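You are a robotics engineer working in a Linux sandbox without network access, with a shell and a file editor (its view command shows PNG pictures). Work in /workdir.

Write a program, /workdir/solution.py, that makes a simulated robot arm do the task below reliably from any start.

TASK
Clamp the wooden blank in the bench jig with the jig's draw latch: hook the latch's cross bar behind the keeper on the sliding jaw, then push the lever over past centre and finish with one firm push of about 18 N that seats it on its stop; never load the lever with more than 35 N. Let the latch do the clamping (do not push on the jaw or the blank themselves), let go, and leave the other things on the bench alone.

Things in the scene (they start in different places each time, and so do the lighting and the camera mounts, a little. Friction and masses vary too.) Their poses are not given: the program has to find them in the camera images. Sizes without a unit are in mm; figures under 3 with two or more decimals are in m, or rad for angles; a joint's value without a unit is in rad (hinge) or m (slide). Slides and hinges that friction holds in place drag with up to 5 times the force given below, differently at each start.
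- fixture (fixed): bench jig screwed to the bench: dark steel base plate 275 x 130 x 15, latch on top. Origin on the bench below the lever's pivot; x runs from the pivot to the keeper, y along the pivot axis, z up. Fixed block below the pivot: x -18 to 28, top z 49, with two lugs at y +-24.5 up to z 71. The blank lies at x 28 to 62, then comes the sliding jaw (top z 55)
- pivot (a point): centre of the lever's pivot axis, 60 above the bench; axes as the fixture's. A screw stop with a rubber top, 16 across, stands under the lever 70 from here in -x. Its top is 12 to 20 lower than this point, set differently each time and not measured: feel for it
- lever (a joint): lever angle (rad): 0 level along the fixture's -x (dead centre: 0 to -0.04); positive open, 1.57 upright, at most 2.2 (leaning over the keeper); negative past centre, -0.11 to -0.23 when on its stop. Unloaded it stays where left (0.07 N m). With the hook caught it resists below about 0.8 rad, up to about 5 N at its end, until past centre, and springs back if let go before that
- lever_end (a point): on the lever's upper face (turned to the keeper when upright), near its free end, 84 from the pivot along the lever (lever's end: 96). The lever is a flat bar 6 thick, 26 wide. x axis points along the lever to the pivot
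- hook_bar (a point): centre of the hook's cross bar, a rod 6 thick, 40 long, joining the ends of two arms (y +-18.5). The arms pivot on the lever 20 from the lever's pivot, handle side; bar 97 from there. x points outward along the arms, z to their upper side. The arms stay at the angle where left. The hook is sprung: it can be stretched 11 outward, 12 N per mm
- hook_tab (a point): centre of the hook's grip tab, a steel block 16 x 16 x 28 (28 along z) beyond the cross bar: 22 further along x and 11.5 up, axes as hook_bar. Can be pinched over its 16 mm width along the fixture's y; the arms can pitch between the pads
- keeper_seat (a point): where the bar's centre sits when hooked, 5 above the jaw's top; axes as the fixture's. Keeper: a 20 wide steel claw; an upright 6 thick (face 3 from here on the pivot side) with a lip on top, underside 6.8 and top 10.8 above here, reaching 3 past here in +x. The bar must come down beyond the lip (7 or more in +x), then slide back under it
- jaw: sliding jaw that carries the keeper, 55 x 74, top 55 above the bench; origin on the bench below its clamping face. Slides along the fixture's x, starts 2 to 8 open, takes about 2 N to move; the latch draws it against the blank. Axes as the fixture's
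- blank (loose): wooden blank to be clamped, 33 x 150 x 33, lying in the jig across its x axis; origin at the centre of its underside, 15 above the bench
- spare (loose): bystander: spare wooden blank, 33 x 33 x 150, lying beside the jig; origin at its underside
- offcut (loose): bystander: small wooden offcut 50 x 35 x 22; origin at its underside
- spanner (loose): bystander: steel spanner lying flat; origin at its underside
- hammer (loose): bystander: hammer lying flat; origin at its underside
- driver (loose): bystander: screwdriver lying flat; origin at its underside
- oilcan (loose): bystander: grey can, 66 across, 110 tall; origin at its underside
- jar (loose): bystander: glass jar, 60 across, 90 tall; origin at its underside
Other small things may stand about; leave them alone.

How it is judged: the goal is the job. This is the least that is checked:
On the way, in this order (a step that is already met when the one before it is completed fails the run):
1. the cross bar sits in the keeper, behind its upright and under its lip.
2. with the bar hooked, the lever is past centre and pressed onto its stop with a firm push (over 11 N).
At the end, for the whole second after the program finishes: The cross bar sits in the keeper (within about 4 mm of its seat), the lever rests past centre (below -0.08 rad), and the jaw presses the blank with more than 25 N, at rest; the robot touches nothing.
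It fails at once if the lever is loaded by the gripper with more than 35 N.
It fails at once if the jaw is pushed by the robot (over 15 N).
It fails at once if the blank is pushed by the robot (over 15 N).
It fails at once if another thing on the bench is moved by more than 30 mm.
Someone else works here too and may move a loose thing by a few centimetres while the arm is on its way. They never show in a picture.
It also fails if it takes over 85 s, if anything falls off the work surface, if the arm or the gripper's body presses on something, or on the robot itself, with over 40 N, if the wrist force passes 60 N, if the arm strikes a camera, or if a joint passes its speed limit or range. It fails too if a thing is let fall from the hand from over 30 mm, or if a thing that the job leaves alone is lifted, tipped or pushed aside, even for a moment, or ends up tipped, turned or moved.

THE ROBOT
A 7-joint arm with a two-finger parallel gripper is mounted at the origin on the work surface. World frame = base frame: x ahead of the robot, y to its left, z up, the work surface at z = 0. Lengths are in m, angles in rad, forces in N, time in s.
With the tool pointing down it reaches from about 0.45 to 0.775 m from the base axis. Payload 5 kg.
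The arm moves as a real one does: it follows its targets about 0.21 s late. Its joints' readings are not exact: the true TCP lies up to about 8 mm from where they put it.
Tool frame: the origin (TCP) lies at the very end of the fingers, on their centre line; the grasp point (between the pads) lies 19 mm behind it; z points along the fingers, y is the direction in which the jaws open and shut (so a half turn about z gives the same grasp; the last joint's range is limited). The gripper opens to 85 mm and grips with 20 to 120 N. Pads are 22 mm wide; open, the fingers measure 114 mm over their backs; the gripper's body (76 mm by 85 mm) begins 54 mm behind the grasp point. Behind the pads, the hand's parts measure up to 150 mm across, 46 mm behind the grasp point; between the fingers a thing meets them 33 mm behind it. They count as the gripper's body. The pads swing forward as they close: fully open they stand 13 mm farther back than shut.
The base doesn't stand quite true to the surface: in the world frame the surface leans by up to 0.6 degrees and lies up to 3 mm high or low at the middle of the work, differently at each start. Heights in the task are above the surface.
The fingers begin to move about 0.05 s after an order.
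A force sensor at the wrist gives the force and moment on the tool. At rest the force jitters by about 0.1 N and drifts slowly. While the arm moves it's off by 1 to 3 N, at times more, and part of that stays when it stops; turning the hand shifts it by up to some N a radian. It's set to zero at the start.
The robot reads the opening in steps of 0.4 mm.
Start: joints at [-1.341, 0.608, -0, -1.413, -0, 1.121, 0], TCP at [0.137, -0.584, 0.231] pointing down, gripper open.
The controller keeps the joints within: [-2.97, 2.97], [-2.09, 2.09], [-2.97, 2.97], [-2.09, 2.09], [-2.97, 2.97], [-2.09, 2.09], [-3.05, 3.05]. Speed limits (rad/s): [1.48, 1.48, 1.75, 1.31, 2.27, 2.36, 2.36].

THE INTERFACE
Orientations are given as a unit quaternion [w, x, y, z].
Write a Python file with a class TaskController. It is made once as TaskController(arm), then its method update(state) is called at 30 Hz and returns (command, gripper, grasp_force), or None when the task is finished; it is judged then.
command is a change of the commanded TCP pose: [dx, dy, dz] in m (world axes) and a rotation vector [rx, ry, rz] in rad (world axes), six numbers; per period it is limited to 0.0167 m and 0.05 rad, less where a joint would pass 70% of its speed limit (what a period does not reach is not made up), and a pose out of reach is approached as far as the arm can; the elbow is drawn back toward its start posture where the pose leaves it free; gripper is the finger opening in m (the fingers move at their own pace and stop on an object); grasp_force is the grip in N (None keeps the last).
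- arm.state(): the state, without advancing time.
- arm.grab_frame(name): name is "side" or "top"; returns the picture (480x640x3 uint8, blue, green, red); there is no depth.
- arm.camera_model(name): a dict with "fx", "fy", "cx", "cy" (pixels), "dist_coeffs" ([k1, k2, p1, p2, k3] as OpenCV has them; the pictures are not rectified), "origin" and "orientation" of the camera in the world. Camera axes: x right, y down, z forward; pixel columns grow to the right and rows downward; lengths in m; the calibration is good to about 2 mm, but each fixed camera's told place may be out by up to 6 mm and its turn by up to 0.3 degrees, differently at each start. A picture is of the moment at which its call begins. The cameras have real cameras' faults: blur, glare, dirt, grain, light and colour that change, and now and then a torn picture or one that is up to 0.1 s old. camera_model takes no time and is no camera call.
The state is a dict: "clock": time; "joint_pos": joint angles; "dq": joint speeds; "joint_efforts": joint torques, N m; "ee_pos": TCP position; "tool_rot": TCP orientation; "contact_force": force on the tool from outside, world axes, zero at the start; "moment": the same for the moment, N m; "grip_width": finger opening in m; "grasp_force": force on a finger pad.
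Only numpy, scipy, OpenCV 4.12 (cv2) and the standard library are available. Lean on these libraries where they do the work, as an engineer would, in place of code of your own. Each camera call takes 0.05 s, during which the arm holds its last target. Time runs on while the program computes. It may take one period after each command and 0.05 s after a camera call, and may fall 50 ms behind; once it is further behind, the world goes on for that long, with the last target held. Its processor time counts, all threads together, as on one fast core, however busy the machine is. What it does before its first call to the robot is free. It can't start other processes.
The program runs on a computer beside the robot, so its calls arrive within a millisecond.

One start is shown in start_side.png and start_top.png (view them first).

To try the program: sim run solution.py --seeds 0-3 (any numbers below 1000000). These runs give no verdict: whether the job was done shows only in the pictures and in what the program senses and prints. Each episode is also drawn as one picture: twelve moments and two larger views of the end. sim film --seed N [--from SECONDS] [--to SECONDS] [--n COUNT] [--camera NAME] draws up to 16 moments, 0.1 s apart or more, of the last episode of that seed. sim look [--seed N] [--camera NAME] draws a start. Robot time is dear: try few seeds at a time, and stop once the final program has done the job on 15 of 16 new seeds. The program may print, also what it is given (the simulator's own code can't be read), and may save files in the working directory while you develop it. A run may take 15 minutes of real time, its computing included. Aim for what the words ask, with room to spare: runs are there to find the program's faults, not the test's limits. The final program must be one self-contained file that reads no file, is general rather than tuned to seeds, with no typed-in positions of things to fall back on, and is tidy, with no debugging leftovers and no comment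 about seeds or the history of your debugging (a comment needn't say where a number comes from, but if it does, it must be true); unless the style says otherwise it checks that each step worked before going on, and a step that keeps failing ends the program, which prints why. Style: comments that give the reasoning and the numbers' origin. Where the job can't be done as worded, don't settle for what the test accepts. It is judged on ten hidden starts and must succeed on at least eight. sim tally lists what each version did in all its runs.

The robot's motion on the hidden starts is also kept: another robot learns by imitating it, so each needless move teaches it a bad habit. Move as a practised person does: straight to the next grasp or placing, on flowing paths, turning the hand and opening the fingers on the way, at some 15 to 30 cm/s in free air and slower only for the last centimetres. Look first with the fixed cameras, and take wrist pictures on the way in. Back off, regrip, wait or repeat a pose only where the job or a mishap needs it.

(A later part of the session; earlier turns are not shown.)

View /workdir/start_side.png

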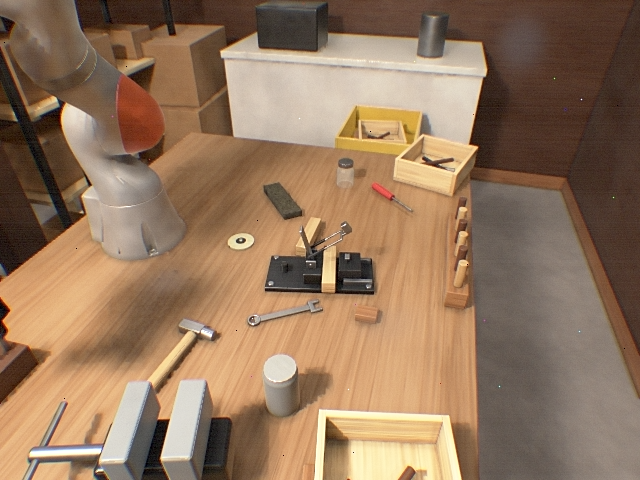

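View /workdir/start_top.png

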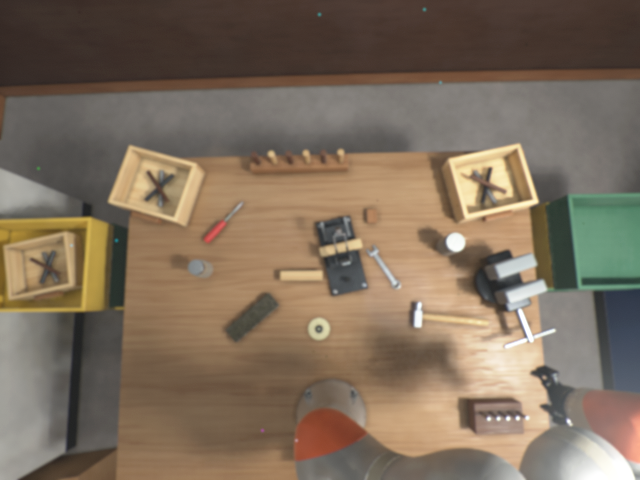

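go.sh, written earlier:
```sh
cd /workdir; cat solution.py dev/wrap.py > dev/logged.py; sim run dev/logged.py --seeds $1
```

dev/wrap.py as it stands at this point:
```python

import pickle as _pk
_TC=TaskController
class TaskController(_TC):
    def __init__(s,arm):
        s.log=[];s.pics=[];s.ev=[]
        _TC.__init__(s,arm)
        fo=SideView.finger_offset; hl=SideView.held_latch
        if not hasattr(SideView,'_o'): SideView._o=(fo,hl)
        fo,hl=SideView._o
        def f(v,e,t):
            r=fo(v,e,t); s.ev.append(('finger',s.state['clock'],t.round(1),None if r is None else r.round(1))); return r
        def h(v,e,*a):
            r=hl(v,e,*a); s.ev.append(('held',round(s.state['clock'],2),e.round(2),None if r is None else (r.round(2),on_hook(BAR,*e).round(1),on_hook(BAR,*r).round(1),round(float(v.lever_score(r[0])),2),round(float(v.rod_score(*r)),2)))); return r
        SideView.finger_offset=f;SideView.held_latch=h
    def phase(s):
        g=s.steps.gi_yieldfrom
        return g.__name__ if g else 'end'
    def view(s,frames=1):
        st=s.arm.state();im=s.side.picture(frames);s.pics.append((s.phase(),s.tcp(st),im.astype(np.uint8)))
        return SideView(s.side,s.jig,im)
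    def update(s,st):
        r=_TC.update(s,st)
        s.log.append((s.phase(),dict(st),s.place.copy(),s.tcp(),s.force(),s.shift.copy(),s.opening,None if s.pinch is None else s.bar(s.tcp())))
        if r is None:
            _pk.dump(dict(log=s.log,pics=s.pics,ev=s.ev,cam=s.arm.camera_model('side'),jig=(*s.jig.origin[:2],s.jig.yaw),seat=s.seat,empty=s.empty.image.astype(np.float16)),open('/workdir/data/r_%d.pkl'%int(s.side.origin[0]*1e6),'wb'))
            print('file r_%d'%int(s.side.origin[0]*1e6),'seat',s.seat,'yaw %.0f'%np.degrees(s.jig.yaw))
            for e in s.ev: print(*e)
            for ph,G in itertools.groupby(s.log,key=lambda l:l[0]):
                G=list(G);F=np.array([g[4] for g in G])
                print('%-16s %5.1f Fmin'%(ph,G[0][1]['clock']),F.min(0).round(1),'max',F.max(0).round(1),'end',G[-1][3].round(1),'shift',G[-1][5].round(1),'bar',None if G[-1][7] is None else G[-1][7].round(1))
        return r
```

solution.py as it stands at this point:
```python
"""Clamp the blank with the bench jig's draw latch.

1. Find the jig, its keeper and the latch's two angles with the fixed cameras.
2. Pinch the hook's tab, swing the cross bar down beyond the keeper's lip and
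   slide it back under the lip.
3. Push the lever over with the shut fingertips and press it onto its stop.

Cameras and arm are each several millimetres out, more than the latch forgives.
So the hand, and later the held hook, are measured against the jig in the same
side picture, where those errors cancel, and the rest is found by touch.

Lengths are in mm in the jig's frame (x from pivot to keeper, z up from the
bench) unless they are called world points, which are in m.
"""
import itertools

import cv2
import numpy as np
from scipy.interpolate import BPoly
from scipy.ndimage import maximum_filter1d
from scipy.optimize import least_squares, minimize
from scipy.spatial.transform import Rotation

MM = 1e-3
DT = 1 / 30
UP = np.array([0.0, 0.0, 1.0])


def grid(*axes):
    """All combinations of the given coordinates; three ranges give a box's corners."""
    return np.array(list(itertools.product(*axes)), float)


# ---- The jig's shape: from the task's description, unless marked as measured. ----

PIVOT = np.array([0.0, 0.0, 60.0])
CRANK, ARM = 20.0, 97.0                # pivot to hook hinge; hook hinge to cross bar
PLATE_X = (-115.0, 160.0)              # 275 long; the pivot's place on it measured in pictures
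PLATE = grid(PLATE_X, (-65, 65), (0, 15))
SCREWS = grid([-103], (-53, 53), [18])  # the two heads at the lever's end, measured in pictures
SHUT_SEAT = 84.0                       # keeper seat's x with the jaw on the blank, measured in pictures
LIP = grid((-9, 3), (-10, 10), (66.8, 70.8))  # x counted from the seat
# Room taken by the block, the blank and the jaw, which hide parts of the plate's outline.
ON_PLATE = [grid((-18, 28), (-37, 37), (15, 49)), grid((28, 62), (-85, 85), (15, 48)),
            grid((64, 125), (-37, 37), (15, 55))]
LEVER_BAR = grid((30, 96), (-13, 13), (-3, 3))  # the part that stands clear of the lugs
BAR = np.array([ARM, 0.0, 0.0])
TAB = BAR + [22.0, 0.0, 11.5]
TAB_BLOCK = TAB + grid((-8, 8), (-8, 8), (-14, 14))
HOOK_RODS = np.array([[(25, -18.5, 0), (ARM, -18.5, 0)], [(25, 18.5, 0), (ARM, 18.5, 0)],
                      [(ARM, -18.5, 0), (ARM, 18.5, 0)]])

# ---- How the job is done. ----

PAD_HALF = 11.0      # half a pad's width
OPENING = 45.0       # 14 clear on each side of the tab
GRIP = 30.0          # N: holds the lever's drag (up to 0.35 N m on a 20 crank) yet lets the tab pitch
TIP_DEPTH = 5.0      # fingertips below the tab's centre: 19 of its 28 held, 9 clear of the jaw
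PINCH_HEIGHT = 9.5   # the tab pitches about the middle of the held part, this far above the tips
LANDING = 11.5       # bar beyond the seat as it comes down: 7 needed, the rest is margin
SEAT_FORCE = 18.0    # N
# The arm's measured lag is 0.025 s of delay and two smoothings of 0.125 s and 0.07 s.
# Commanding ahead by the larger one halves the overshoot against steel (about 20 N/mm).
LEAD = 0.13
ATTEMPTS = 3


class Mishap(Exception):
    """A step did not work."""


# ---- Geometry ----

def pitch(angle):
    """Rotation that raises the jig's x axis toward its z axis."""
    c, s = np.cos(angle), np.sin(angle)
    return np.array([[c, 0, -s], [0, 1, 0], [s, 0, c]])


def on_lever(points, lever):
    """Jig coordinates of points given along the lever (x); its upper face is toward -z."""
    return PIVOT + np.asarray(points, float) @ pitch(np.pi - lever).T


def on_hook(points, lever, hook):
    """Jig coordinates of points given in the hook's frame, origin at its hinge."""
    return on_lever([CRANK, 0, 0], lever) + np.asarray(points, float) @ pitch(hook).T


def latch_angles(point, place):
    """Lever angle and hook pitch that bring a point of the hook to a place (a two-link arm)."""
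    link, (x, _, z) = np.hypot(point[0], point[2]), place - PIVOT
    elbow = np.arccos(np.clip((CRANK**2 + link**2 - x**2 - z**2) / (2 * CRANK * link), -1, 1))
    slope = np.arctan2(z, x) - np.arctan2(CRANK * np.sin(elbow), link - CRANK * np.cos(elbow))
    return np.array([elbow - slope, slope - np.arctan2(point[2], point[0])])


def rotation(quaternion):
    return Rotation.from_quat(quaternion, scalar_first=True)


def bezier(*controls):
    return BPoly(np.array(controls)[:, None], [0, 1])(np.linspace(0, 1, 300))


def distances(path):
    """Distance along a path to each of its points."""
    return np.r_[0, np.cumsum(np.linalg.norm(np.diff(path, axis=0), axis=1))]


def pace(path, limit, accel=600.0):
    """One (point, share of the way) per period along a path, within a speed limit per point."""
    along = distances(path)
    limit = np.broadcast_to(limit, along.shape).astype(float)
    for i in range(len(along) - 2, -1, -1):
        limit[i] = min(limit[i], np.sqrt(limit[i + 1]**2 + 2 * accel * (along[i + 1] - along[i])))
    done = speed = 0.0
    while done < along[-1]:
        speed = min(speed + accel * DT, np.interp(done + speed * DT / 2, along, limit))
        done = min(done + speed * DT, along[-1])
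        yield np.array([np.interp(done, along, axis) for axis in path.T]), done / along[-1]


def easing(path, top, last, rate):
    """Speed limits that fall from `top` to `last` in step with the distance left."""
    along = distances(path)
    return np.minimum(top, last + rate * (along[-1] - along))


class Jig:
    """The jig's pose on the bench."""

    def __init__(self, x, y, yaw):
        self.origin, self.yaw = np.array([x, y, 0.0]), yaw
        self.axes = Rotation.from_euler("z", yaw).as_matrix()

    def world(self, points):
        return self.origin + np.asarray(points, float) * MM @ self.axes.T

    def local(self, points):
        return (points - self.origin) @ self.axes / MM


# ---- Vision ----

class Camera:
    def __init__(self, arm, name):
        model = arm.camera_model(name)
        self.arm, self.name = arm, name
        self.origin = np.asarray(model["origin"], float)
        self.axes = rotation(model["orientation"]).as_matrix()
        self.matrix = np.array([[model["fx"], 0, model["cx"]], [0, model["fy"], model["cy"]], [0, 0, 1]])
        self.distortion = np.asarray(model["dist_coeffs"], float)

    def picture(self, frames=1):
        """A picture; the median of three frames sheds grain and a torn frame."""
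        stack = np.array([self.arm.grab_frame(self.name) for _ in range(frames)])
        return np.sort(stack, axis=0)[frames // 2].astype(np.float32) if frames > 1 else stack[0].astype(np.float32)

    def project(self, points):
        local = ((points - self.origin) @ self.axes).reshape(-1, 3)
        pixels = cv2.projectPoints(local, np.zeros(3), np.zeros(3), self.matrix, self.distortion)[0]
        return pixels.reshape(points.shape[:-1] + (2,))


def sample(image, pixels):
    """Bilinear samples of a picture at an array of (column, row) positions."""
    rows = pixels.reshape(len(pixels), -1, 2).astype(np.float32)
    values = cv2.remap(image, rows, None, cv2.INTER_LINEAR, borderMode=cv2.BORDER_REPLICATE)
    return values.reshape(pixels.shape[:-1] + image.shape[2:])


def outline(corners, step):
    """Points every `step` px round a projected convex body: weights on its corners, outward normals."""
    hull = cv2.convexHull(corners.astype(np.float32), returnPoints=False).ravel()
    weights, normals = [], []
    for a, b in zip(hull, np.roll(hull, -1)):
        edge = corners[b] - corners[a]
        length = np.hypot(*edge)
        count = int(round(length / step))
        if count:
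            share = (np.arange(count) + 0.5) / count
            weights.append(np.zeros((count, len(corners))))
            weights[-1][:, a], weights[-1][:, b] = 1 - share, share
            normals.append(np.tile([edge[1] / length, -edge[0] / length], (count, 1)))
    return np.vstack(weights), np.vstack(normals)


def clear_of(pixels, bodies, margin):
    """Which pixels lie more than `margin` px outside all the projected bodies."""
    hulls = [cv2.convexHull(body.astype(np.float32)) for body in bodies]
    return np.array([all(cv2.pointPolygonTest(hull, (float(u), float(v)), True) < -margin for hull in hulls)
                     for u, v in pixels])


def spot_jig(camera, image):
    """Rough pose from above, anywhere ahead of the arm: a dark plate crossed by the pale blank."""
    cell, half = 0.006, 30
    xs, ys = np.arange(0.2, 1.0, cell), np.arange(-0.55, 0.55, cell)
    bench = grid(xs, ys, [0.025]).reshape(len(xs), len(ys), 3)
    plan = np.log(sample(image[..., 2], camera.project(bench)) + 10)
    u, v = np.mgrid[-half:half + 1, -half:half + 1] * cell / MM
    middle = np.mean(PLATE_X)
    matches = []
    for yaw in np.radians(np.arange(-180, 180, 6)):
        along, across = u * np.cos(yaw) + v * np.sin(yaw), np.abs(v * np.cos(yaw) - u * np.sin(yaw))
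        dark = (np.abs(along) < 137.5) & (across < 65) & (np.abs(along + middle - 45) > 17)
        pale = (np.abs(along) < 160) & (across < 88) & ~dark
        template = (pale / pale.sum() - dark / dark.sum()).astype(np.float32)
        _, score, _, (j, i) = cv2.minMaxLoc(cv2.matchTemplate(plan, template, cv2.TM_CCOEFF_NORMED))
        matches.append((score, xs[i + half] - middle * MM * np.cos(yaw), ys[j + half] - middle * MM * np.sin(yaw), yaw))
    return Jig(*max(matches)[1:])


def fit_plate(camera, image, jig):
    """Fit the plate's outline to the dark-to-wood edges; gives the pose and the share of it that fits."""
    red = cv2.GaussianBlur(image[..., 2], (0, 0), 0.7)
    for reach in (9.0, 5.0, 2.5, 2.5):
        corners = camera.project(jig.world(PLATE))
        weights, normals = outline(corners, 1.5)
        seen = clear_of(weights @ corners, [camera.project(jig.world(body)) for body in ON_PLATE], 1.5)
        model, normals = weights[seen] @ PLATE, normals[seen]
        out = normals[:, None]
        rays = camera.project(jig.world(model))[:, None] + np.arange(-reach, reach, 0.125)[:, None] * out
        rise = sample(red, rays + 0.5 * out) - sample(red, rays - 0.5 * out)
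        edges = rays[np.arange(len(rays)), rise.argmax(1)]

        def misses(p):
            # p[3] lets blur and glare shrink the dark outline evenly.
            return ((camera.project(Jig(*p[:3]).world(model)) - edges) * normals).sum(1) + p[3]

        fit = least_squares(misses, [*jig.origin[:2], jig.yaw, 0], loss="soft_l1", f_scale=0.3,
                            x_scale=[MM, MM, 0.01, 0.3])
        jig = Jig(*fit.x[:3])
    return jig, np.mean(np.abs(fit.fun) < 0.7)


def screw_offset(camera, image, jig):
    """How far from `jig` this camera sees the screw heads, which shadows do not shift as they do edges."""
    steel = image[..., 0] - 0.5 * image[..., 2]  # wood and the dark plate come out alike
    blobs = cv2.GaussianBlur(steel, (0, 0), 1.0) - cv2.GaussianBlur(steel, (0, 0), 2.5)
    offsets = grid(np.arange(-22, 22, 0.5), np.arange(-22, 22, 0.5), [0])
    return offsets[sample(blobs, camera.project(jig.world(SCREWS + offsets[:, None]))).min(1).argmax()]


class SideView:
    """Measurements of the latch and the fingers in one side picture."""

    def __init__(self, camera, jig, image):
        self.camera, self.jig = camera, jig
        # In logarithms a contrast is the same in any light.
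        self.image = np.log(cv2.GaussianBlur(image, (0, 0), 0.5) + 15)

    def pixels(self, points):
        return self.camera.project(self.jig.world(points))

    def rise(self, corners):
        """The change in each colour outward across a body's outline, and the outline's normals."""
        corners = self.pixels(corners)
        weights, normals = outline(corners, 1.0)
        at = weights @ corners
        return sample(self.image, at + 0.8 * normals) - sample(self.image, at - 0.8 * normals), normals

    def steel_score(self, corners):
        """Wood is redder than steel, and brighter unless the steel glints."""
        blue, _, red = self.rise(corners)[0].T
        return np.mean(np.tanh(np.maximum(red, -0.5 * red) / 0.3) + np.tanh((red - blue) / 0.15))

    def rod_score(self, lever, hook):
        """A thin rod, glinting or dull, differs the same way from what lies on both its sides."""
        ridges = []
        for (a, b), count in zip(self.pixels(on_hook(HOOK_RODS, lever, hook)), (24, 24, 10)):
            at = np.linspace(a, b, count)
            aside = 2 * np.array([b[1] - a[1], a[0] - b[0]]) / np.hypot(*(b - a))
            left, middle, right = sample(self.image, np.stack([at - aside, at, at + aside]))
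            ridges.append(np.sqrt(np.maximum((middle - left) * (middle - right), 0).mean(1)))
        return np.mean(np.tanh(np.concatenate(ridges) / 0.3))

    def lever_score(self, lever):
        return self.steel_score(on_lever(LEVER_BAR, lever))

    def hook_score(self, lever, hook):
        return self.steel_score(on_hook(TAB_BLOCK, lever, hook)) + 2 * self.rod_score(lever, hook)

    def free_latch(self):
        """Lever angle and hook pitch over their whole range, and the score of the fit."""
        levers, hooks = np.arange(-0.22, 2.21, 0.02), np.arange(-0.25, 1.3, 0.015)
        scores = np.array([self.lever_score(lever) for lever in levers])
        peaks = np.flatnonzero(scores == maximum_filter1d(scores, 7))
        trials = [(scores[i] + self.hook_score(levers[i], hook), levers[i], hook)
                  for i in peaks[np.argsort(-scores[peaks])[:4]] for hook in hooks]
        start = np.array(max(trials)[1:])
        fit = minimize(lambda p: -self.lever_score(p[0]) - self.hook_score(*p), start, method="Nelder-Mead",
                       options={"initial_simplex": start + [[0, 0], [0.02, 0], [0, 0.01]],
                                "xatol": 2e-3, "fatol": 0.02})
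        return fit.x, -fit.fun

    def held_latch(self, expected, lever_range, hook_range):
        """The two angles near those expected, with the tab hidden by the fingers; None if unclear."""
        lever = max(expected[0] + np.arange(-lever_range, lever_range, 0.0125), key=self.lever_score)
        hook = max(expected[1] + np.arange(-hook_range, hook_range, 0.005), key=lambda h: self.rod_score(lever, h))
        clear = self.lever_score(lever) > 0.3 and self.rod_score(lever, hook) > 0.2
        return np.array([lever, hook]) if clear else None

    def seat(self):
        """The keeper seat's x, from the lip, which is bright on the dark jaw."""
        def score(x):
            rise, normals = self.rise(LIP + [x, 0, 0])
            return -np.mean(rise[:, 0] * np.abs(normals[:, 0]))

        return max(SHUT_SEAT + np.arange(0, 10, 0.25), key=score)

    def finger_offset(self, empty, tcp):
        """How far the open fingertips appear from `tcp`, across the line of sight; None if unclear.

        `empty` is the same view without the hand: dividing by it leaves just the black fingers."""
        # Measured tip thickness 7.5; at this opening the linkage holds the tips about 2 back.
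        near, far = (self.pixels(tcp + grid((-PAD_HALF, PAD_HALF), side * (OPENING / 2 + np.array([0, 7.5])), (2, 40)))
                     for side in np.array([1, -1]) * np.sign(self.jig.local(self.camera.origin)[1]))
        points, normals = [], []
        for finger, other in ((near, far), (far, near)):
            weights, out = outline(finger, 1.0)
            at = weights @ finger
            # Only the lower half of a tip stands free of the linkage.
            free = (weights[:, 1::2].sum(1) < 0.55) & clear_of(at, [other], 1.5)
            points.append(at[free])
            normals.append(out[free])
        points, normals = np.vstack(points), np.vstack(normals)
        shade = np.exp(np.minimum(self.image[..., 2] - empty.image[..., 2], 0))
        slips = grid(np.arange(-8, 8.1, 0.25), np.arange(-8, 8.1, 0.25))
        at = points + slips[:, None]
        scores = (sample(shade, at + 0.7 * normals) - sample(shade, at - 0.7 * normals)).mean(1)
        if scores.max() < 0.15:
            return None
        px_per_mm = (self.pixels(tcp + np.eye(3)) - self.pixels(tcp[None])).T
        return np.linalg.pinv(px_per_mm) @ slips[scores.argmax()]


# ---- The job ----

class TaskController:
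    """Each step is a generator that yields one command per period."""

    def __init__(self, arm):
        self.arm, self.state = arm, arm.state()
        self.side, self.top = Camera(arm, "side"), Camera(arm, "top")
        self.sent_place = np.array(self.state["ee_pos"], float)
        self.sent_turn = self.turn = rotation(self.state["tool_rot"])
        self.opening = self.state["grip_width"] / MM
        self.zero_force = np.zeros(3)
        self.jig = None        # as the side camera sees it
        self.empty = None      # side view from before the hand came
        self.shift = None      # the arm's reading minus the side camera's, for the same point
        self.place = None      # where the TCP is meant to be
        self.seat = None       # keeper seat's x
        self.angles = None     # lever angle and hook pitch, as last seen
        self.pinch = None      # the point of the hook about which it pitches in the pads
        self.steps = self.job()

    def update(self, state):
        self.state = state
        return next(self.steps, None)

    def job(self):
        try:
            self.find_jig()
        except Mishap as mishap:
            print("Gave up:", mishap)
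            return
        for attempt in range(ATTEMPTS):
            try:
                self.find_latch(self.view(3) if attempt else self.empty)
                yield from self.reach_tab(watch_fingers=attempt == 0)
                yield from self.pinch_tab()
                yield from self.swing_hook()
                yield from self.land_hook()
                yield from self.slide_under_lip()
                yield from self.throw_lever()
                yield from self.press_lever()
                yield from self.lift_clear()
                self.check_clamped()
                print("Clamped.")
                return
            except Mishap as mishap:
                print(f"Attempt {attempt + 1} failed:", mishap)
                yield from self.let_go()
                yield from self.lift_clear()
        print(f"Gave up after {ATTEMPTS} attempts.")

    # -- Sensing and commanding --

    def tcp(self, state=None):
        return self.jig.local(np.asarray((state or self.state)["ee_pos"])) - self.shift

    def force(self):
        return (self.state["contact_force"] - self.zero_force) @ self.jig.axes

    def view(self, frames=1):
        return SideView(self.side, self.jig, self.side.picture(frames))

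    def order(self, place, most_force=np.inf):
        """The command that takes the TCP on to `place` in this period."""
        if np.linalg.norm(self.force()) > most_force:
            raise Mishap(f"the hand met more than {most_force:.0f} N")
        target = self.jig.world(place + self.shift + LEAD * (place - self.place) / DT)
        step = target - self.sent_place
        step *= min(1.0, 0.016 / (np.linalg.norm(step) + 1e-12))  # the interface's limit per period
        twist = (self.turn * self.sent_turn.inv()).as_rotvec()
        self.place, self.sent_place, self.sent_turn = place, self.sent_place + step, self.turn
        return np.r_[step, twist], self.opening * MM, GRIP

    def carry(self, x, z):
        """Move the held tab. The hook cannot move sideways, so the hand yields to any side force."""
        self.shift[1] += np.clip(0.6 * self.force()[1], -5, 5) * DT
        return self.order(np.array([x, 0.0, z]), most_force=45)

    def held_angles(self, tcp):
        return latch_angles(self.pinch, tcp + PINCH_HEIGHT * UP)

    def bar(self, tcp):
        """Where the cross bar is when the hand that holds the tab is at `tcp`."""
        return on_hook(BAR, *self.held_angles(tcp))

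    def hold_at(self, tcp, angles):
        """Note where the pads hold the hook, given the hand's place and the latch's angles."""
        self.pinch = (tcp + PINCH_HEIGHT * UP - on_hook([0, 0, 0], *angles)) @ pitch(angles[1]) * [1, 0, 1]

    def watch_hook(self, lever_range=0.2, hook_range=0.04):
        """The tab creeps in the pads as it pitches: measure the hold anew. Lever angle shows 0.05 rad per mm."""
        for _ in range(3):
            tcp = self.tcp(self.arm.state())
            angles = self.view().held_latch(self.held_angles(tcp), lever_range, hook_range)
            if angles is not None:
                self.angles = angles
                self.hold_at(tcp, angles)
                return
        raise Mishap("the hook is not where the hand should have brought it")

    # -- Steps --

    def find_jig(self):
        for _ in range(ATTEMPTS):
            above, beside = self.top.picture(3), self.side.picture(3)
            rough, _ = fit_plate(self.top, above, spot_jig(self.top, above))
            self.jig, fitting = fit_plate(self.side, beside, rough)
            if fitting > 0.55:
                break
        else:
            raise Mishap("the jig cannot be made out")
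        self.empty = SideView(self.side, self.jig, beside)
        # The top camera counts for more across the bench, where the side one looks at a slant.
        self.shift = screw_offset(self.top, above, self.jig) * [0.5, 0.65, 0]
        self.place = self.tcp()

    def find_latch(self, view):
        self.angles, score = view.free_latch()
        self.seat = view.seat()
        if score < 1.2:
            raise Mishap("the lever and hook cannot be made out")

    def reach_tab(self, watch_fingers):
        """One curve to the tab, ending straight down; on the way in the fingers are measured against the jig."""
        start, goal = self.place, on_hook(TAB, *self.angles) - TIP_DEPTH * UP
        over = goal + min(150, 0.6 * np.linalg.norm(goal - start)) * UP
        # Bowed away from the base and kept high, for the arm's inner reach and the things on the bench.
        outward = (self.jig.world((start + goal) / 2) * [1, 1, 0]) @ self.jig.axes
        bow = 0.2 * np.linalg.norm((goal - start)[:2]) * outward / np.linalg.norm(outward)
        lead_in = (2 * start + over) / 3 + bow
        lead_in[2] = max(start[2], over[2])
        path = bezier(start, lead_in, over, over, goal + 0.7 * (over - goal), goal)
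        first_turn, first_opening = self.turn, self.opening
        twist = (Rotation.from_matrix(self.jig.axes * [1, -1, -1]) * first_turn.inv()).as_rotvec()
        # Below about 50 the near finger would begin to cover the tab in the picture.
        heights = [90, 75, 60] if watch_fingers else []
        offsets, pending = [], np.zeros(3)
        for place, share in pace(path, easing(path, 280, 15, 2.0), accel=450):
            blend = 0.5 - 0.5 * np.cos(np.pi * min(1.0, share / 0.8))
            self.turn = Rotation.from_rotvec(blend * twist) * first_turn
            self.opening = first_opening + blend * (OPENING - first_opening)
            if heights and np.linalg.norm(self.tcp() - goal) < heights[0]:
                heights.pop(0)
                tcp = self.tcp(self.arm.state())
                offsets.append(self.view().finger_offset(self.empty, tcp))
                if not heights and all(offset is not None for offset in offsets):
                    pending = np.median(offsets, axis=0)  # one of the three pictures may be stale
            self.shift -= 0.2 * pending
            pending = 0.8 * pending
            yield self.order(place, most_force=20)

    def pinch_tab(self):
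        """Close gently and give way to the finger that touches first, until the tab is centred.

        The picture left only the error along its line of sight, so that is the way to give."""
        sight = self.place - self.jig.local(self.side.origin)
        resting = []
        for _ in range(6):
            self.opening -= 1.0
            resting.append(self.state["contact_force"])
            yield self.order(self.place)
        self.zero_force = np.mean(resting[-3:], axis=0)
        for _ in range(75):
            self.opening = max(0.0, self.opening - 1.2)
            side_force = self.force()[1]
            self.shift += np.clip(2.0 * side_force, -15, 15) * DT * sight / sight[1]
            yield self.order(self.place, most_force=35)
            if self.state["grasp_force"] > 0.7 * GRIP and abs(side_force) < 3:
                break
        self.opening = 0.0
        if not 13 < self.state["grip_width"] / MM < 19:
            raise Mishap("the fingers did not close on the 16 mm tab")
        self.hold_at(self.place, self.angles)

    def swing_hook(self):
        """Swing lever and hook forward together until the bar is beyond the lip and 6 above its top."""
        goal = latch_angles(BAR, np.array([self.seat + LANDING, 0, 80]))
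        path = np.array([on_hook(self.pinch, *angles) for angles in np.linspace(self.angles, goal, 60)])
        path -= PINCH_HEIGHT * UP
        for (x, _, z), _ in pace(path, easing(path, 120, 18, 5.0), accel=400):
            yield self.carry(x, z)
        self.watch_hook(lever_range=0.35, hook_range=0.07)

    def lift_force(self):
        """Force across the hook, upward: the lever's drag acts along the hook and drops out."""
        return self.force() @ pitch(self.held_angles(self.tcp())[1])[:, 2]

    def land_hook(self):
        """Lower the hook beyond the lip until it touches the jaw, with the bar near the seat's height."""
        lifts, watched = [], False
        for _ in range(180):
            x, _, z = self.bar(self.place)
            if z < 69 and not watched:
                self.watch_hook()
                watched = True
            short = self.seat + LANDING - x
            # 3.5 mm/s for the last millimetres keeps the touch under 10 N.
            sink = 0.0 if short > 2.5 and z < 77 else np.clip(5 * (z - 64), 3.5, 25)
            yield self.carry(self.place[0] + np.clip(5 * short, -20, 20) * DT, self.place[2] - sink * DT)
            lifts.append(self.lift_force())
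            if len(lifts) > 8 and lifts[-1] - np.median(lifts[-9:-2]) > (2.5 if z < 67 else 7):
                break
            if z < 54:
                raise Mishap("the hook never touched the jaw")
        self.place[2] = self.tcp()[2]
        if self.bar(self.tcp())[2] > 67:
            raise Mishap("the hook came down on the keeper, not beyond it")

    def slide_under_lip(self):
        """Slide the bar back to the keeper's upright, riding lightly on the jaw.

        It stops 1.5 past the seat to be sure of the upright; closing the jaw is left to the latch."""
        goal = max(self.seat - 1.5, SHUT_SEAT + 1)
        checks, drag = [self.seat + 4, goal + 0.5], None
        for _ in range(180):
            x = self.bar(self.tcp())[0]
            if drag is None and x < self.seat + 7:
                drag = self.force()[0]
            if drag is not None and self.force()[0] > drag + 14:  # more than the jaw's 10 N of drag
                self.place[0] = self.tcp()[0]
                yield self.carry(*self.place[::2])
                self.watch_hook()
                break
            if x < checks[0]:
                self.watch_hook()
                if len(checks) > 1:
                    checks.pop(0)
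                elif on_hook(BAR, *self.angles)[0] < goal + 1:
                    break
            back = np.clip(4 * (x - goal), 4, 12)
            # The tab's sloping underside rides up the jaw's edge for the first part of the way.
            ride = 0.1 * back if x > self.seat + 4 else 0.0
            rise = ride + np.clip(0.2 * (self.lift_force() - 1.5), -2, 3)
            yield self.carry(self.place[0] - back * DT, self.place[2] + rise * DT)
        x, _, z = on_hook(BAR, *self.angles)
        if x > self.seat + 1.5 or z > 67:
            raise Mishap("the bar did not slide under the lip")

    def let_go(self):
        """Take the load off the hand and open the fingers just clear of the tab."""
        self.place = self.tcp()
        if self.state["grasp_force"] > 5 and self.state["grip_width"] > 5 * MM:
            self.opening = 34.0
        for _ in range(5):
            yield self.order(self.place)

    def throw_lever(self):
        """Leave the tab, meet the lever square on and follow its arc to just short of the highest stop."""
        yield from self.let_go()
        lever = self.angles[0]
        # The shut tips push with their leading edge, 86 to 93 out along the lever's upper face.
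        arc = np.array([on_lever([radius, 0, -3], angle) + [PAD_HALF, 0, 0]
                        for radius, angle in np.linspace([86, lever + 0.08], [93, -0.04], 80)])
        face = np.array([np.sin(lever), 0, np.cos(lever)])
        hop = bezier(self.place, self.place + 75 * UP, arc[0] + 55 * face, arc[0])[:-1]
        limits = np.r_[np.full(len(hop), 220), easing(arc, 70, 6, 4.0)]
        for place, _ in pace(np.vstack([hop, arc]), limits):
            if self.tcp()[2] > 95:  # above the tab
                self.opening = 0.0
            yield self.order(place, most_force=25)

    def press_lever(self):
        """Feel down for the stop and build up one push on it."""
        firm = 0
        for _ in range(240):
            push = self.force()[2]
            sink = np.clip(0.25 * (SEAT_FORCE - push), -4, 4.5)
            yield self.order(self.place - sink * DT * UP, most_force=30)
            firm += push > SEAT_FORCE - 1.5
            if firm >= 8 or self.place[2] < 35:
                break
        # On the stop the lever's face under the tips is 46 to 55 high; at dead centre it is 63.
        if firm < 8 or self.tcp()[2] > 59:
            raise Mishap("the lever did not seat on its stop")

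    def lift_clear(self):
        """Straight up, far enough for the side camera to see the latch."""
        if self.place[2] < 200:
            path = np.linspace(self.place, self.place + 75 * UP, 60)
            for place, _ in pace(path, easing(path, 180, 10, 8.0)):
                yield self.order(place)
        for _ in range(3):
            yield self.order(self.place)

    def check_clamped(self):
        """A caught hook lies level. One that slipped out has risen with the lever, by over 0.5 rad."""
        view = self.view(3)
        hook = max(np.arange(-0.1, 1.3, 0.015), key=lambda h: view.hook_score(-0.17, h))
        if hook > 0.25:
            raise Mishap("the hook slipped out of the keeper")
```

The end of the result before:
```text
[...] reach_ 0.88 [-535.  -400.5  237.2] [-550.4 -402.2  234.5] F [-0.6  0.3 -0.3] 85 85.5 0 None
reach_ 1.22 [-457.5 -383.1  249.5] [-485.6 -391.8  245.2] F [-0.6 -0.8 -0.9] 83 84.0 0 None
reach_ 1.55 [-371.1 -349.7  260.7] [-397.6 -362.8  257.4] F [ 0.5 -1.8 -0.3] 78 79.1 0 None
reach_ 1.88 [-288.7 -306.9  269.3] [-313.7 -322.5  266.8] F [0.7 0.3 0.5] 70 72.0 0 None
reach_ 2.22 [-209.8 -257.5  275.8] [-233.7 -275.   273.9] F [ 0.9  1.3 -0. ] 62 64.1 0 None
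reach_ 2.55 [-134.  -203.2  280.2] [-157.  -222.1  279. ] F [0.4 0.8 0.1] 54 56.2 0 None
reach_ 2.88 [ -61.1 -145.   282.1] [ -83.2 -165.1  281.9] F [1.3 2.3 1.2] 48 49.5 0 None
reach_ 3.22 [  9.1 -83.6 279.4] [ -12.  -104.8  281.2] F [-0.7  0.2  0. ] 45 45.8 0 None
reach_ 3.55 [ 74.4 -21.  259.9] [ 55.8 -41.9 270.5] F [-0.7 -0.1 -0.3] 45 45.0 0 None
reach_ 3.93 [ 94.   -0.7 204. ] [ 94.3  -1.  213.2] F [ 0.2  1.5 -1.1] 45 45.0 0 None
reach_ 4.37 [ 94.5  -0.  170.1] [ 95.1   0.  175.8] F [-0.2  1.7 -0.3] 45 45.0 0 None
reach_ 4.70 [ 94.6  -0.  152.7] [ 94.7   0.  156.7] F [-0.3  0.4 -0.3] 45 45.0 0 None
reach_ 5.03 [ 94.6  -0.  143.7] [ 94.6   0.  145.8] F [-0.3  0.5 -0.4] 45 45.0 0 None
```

```bash
cd /workdir; python3 - <<'E'
s=open('solution.py').read()
def rep(a,b):
    global s
    assert s.count(a)==1,a
    s=s.replace(a,b)
rep("TIP_DEPTH = 5.0      # fingertips below the tab's centre: 19 of its 28 held, 9 clear of the jaw","TIP_DEPTH = 4.0      # fingertips below the tab's centre: 18 of its 28 held, 10 clear of the jaw")
rep("PINCH_HEIGHT = 9.5 ","PINCH_HEIGHT = 9.0 ")
rep("heights = [90, 75, 60]","heights = [90, 78, 66, 56]")
rep("""                offsets.append(self.view().finger_offset(self.empty, tcp))
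                if not heights and all(offset is not None for offset in offsets):
                    pending = np.median(offsets, axis=0)  # one of the three pictures may be stale
""","""                offset = self.view().finger_offset(self.empty, tcp)
                if offset is not None:
                    offsets.append(offset)
                if not heights and len(offsets) > 1:
                    # A stale picture shows the hand too high; the second lowest also survives a torn one.
                    pending = sorted(offsets, key=lambda o: o[2])[len(offsets) > 2]
""")
rep("""            self.opening = max(0.0, self.opening - 1.2)
            side_force = self.force()[1]
            self.shift += np.clip(2.0 * side_force, -15, 15) * DT * sight / sight[1]
""","""            side_force = self.force()[1]
            self.opening = max(0.0, self.opening - (0.5 if abs(side_force) > 2 else 1.2))
            self.shift += np.clip(2.5 * side_force, -15, 15) * DT * sight / sight[1]
""")
rep("""        goal = latch_angles(BAR, np.array([self.seat + LANDING, 0, 80]))
""","""        # On a second attempt the bar may be lower already, and must not rise into the lip.
        height = min(80, on_hook(BAR, *self.angles)[2] + 2)
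        goal = latch_angles(BAR, np.array([self.seat + LANDING, 0, height]))
""")
rep("""                yield from self.reach_tab(watch_fingers=attempt == 0)
                yield from self.pinch_tab()
                yield from self.swing_hook()
                yield from self.land_hook()
                yield from self.slide_under_lip()
""","""                if not self.hooked():
                    yield from self.reach_tab(watch_fingers=attempt == 0)
                    yield from self.pinch_tab()
                    yield from self.swing_hook()
                    yield from self.land_hook()
                    yield from self.slide_under_lip()
""")
rep("""        x, _, z = on_hook(BAR, *self.angles)
        if x > self.seat + 1.5 or z > 67:
""","""        if not self.hooked():
""")
rep("""    def held_angles(self""","""    def hooked(self):
        \"\"\"Whether the bar was last seen at its seat; on top of the lip it would be 74 high.\"\"\"
        x, _, z = on_hook(BAR, *self.angles)
        return x < self.seat + 1.5 and z < 67

    def held_angles(self""")
rep("86 to 93 out","83 to 93 out");rep("[86, lever","[83, lever")
rep("np.full(len(hop), 220)","np.full(len(hop), 190)")
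rep("5 * (z - 64)","5 * (z - 63.5)")
rep("0.25 * (SEAT","0.28 * (SEAT")
rep("""        return np.sort(stack, axis=0)[frames // 2].astype(np.float32) if frames > 1 else stack[0].astype(np.float32)""","""        return (np.median(stack, axis=0) if frames > 1 else stack[0]).astype(np.float32)""")
open('solution.py','w').write(s)
E
sed -i 's/^import pickle as _pk/import pickle as _pk\nnp.set_printoptions(suppress=True)/' dev/wrap.py
bash dev/go.sh 11 ; bash dev/go.sh 13; bash dev/go.sh 1-2
```

```text
seed 11: ran (19.21 s, 0.26 s of it while the program computed)
  peaks (forces smoothed over 0.04 s; joint_speed as a share of its limit): {'wrist_N': 18.54, 'joint_speed': 0.46}
  printed:
    Clamped.
    file r_788831 seat 88.5 yaw -24
    finger 3.6583 [ 71.6  -5.2 254.2] [-4.5 -1.9  2. ]
    finger 3.7417 [ 71.3  -1.5 240.4] [-4.6 -1.8  2. ]
    finger 3.825 [ 71.1   0.1 229.8] [-6.2 -0.7  5.1]
    finger 3.9417 [ 70.9   0.6 219.5] [-5.9 -1.2  4.1]
    held 7.19 [1.66 0.01] (array([1.47, 0.  ]), array([98.8,  0. , 80.9]), array([95.1,  0. , 79.9]), 0.77, 0.4)
    held 7.78 [ 1.64 -0.1 ] (array([ 1.59, -0.12]), array([97.8,  0. , 69.9]), array([96.6,  0. , 68.5]), 0.77, 0.52)
    held 9.62 [ 1.4  -0.16] (array([ 1.52, -0.18]), array([92.4,  0. , 64.2]), array([94.3,  0. , 62.5]), 0.75, 0.56)
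    held 10.41 [ 1.14 -0.16] (array([ 1.11, -0.15]), array([87.4,  0. , 62.5]), array([86.9,  0. , 63.1]), 0.95, 0.55)
    reach_tab          0.0 Fmin [-2.1 -1.9 -1.9] max [3.3 2.6 3.1] end [ 70.6  -0.  166.1] shift [ 2.6  0.2 -2. ] bar None
    pinch_tab          5.1 Fmin [-0.3 -2.1 -0.1] max [1.6 0.4 1.9] end [ 70.4   0.3 164.5] shift [ 2.9 -0.2 -1.7] bar None
    swing_hook         6.0 Fmin [-12.   -1.7  -5.2] max [0.6 0.1 2.3] end [123.9   0.   88.2] shift [ 2.9 -0.8 -1.7] bar [98.7  0.  81.6]
    land_hook          7.2 Fmin [-15.6  -0.9   0.9] max [-11.2   0.1   5.2] end [131.1   0.   66.6] shift [ 2.9 -1.1 -1.7] bar [98.5  0.  62.8]
    slide_under_lip    8.8 Fmin [-14.5  -0.6  -1.4] max [18.5  0.8  9. ] end [117.7  -0.   69. ] shift [ 2.9 -0.9 -1.7] bar [87.6  0.  62.5]
    throw_lever       10.4 Fmin [-1.4 -1.1 -1.8] max [18.5  1.7  5.3] end [-81.6   0.1  59.9] shift [ 2.9 -0.9 -1.7] bar [-73.8   0.   83. ]
    press_lever       13.8 Fmin [-1.4 -1.5  1.3] max [ 2.7  0.9 17.9] end [-81.7   0.1  48.2] shift [ 2.9 -0.9 -1.7] bar [-76.3   0.   72.2]
    lift_clear        16.8 Fmin [-1.3 -1.6 -1.8] max [ 0.9  0.5 17.6] end [-82.    0.1 123. ] shift [ 2.9 -0.9 -1.7] bar [-50.    0.  120.2]
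    end               17.8 Fmin [0.3 0.2 0.3] max [0.3 0.2 0.3] end [-82.    0.  123.1] shift [ 2.9 -0.9 -1.7] bar [-50.    0.  120.2]
seed 11 drawn, picture: /workdir/pics/film_19_11.png
1 run
seed 13: ran (18.6 s, 0.25 s of it while the program computed)
  peaks (forces smoothed over 0.04 s; joint_speed as a share of its limit): {'wrist_N': 17.89, 'joint_speed': 0.53}
  printed:
    Clamped.
    file r_802705 seat 92.0 yaw -13
    finger 4.15 [104.6  -5.7 220.7] [0.9 2.3 3.4]
    finger 4.2333 [105.   -1.7 207. ] [0.4 0.5 0.6]
    finger 4.3167 [105.1  -0.1 196.5] [0.6 0.2 0. ]
    finger 4.4333 [105.1   0.6 186.4] [0.6 0.2 0. ]
    held 7.52 [1.85 0.01] (array([1.71, 0.03]), array([102.5,   0. ,  80.4]), array([99.8,  0. , 82.4]), 0.64, 0.75)
    held 8.23 [ 1.85 -0.09] (array([ 1.83, -0.08]), array([102.1,   0. ,  70.2]), array([101.8,   0. ,  71.8]), 0.69, 0.74)
    held 9.92 [ 1.56 -0.15] (array([ 1.66, -0.17]), array([95.7,  0. , 65.4]), array([97.4,  0. , 63.4]), 0.49, 0.75)
    held 10.63 [ 1.33 -0.16] (array([ 1.33, -0.16]), array([90.9,  0. , 63.7]), array([90.9,  0. , 63.7]), 0.73, 0.75)
    reach_tab          0.0 Fmin [-2.3 -2.5 -2. ] max [2.3 1.8 3.2] end [104.8   0.  133.2] shift [ 4.2  0.7 -0. ] bar None
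    pinch_tab          5.6 Fmin [-2.8 -5.4 -3.6] max [1.7 0.4 1.6] end [103.8   1.9 130.3] shift [ 5.4 -2.7  2.2] bar None
    swing_hook         6.7 Fmin [-11.2  -2.   -5.2] max [-3.7  1.6  1.8] end [126.    0.   88.6] shift [ 5.4 -2.5  2.2] bar [102.4   0.   81. ]
    land_hook          7.5 Fmin [-11.2  -0.3   1.1] max [-8.3  1.4  3.5] end [131.6   0.   62. ] shift [ 5.4 -2.   2.2] bar [102.6   0.   63.7]
    slide_under_lip    9.1 Fmin [-9.7 -0.3 -0.1] max [16.9  0.7  7.8] end [118.2  -0.   64.3] shift [ 5.4 -1.8  2.2] bar [91.   0.  63.7]
    throw_lever       10.6 Fmin [-2.5 -1.3 -1.9] max [17.   1.3  5. ] end [-81.7   0.1  59.9] shift [ 5.4 -1.8  2.2] bar [-74.7   0.   79.2]
    press_lever       14.2 Fmin [-1.9 -1.3  1.8] max [ 2.5  0.8 17.8] end [-81.7   0.1  52.7] shift [ 5.4 -1.8  2.2] bar [-76.1   0.   72.5]
    lift_clear        16.2 Fmin [-1.8 -1.4 -2. ] max [ 1.1  1.  17.8] end [-82.    0.  127.4] shift [ 5.4 -1.8  2.2] bar [-56.7   0.  122.5]
    end               17.1 Fmin [ 0.1  0.1 -0.3] max [ 0.1  0.1 -0.3] end [-82.    0.  127.5] shift [ 5.4 -1.8  2.2] bar [-56.7   0.  122.6]
seed 13 drawn, picture: /workdir/pics/film_20_13.png
1 run
seed 1: ran (18.95 s, 0.25 s of it while the program computed)
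  peaks (forces smoothed over 0.04 s; joint_speed as a share of its limit): {'wrist_N': 17.85, 'joint_speed': 0.53}
  printed:
    Clamped.
    file r_797672 seat 89.75 yaw 22
    finger 4.35 [104.4  -4.5 212.7] [-3.2  1.1  0.4]
    finger 4.4333 [106.6  -1.5 199.2] [-3.2  1.1  0.4]
    finger 4.5167 [107.4  -0.2 189. ] [-3.3  0.8 -0.2]
    finger 4.6 [107.7   0.3 181.5] [-3.9  1.3  0.4]
    held 7.65 [1.74 0.01] (array([1.53, 0.05]), array([100.4,   0. ,  80.5]), array([96.1,  0. , 85.2]), 0.7, 0.67)
    held 8.53 [ 1.76 -0.1 ] (array([ 1.77, -0.12]), array([100.3,   0. ,  69.8]), array([100.4,   0. ,  68.3]), 0.64, 0.66)
    held 10.45 [ 1.47 -0.16] (array([ 1.46, -0.18]), array([93.7,  0. , 64. ]), array([93.2,  0. , 62.6]), 0.68, 0.59)
    held 11.0 [ 1.22 -0.17] (array([ 1.27, -0.17]), array([88.7,  0. , 62.5]), array([89.6,  0. , 62.3]), 0.49, 0.55)
    held 11.28 [ 1.22 -0.17] (array([ 1.22, -0.17]), array([88.7,  0. , 62.2]), array([88.7,  0. , 62.2]), 0.59, 0.5)
    reach_tab          0.0 Fmin [-2.3 -0.9 -2.6] max [3.  3.5 3. ] end [107.2   0.  127.6] shift [ 4.9  7.8 -0.4] bar None
    pinch_tab          5.8 Fmin [-0.1 -5.4 -2. ] max [2.  2.4 0.8] end [108.    2.1 124.6] shift [3.6 3.  2.5] bar None
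    swing_hook         6.9 Fmin [-8.3 -1.1 -3.2] max [1.5 2.5 3.1] end [123.7  -0.   88.7] shift [3.6 3.5 2.5] bar [100.3   0.   81.2]
    land_hook          7.7 Fmin [-12.1  -0.1   0.9] max [-5.7  1.5  4.2] end [130.4  -0.   60.7] shift [3.6 4.  2.5] bar [100.7   0.   62.6]
    slide_under_lip    9.7 Fmin [-6.5 -0.6 -1.6] max [15.1  0.3  8.9] end [118.    0.   62.6] shift [3.6 4.  2.5] bar [88.8  0.  62.2]
    throw_lever       11.3 Fmin [-2.6 -1.6 -2. ] max [15.1  1.2  5.1] end [-81.7   0.   60. ] shift [3.6 4.  2.5] bar [-74.7   0.   79.4]
    press_lever       14.7 Fmin [-2.3 -0.2  1.2] max [ 2.6  1.  17.9] end [-81.8  -0.   53.5] shift [3.6 4.  2.5] bar [-76.    0.   73.4]
    lift_clear        16.6 Fmin [-2.4 -0.8 -2.4] max [ 0.8  0.9 18. ] end [-81.9  -0.  128.2] shift [3.6 4.  2.5] bar [-55.3   0.  122. ]
    end               17.5 Fmin [0.4 0.  0. ] max [0.4 0.  0. ] end [-82.   -0.  128.3] shift [3.6 4.  2.5] bar [-55.4   0.  122.1]
seed 2: ran (20.37 s, 0.25 s of it while the program computed)
  peaks (forces smoothed over 0.04 s; joint_speed as a share of its limit): {'wrist_N': 17.79, 'joint_speed': 0.5}
  printed:
    Clamped.
    file r_775168 seat 92.0 yaw -21
    finger 3.6167 [113.1  -4.2 204.7] [ 3.7  1.6 -0.6]
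    finger 3.7 [113.3  -1.1 191. ] [ 3.9  1.3 -1.1]
    finger 3.7833 [113.3   0.1 180.7] [2.7 2.9 1.7]
    finger 3.8667 [113.3   0.5 173.2] [ 3.8  1.6 -0.6]
    held 6.75 [1.84 0.02] (array([1.82, 0.03]), array([102.3,   0. ,  80.8]), array([101.8,   0. ,  81.9]), 0.77, 0.36)
    held 7.43 [ 1.86 -0.1 ] (array([ 1.83, -0.11]), array([102.2,   0. ,  69.8]), array([101.6,   0. ,  69. ]), 0.76, 0.49)
    held 10.32 [ 1.6  -0.19] (array([ 1.66, -0.17]), array([95.8,  0. , 61.8]), array([97.3,  0. , 63.2]), 0.63, 0.59)
    held 11.0 [ 1.33 -0.17] (array([ 1.33, -0.17]), array([91. ,  0. , 63.5]), array([91. ,  0. , 63.5]), 0.73, 0.53)
    reach_tab          0.0 Fmin [-1.8 -2.4 -2.9] max [1.9 4.1 2.1] end [113.    0.  119.1] shift [-2.9 -4.2  0.6] bar None
    pinch_tab          5.0 Fmin [-3.1 -4.7 -2.9] max [1.4 0.5 1.1] end [111.7   1.6 115.6] shift [-1.4 -6.9  3.1] bar None
    swing_hook         6.1 Fmin [-12.   -1.4  -4.5] max [-4.   1.7  0.9] end [125.   -0.   89.3] shift [-1.4 -6.6  3.1] bar [102.1   0.   81.5]
    land_hook          6.8 Fmin [-11.8  -0.1   1.5] max [-7.1  1.5  5.8] end [129.3   0.   62.1] shift [-1.4 -6.2  3.1] bar [102.4   0.   59.9]
    slide_under_lip    9.5 Fmin [-11.4  -0.4   0.5] max [17.1  1.2 10.2] end [116.4  -0.   64.6] shift [-1.4 -6.   3.1] bar [91.1  0.  63.5]
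    throw_lever       11.0 Fmin [-3.1 -0.9 -2.5] max [16.6  2.4  5.3] end [-81.6   0.1  59.9] shift [-1.4 -6.   3.1] bar [-74.6   0.   79.6]
    press_lever       14.6 Fmin [-2.  -0.8  1.2] max [ 3.4  1.3 17.9] end [-81.8   0.1  46.9] shift [-1.4 -6.   3.1] bar [-76.8   0.   67.5]
    lift_clear        18.0 Fmin [-1.9 -0.9 -1.6] max [ 1.3  1.9 17.8] end [-81.9   0.  121.6] shift [-1.4 -6.   3.1] bar [-57.1   0.  119.7]
    end               18.9 Fmin [-0.2  0.3  0.4] max [-0.2  0.3  0.4] end [-82.    0.  121.7] shift [-1.4 -6.   3.1] bar [-57.1   0.  119.7]
seed 1 drawn, picture: /workdir/pics/film_22_1.png
seed 2 drawn, picture: /workdir/pics/film_22_2.png
2 run
```

```bash
cd /workdir; cat > dev/ends.py <<'E'
import sys,glob,pickle,os;sys.path.insert(0,'/workdir')
from solution import *
class A:
    def __init__(s,m): s.m=m
    def camera_model(s,n): return s.m
fs=sorted(glob.glob('/workdir/data/r_*.pkl'),key=os.path.getmtime)[-int(sys.argv[1]):];T=[]
for f in fs:
    d=pickle.load(open(f,'rb'));C=Camera(A(d['cam']),'side');j=Jig(*d['jig'])
    for k in ((-2,-1) if len(sys.argv)>2 else (-1,)):
        im=d['pics'][k][2];v=SideView(C,j,im.astype(np.float32))
        c=v.pixels(np.array([20,0,60.])).astype(int)-[56,38];z=im[c[1]:c[1]+76,c[0]:c[0]+112].astype(float)
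        T.append(cv2.resize((255*np.clip(z/np.percentile(z,99),0,1)**.7).astype(np.uint8),(480,326),interpolation=cv2.INTER_CUBIC))
    hs=np.arange(-.1,1.3,.015);s=np.array([v.hook_score(-.17,h) for h in hs])
    ls=np.arange(-.24,1.5,.02);l=np.array([v.lever_score(a) for a in ls])
    print(f[-12:],'hook %.2f %.2f alt %.2f'%(hs[s.argmax()],s.max(),s[hs>.25].max()),'lever %.2f %.2f low %.2f'%(ls[l.argmax()],l.max(),l[ls<-.05].max()),v.free_latch(),v.seat())
T+=[T[0]*0]*(-len(T)%4)
cv2.imwrite('/workdir/dev/z.png',np.vstack([np.hstack(T[i:i+4]) for i in range(0,len(T),4)]))
E
python3 dev/ends.py 5 both
```

View /workdir/dev/z.png

```text
r_772290.pkl hook 0.06 1.31 alt 0.61 lever -0.12 1.02 low 1.02 (array([-0.1096875,  0.0528125]), np.float64(2.3735713958740234)) 84.0
r_788831.pkl hook 0.05 1.55 alt 1.03 lever -0.20 0.94 low 0.94 (array([-0.20537109,  0.06236328]), np.float64(2.525475025177002)) 92.75
r_802705.pkl hook 0.06 2.18 alt 0.82 lever -0.16 0.91 low 0.91 (array([-0.15914063,  0.06369141]), np.float64(3.0942583084106445)) 84.0
r_775168.pkl hook 0.06 1.48 alt 1.31 lever -0.20 0.85 low 0.85 (array([-0.19359375,  0.07316406]), np.float64(2.346665382385254)) 84.0
r_797672.pkl hook 0.06 1.27 alt 0.67 lever -0.12 0.74 low 0.74 (array([-0.126875  ,  0.05953125]), np.float64(2.0209081172943115)) 84.0
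```

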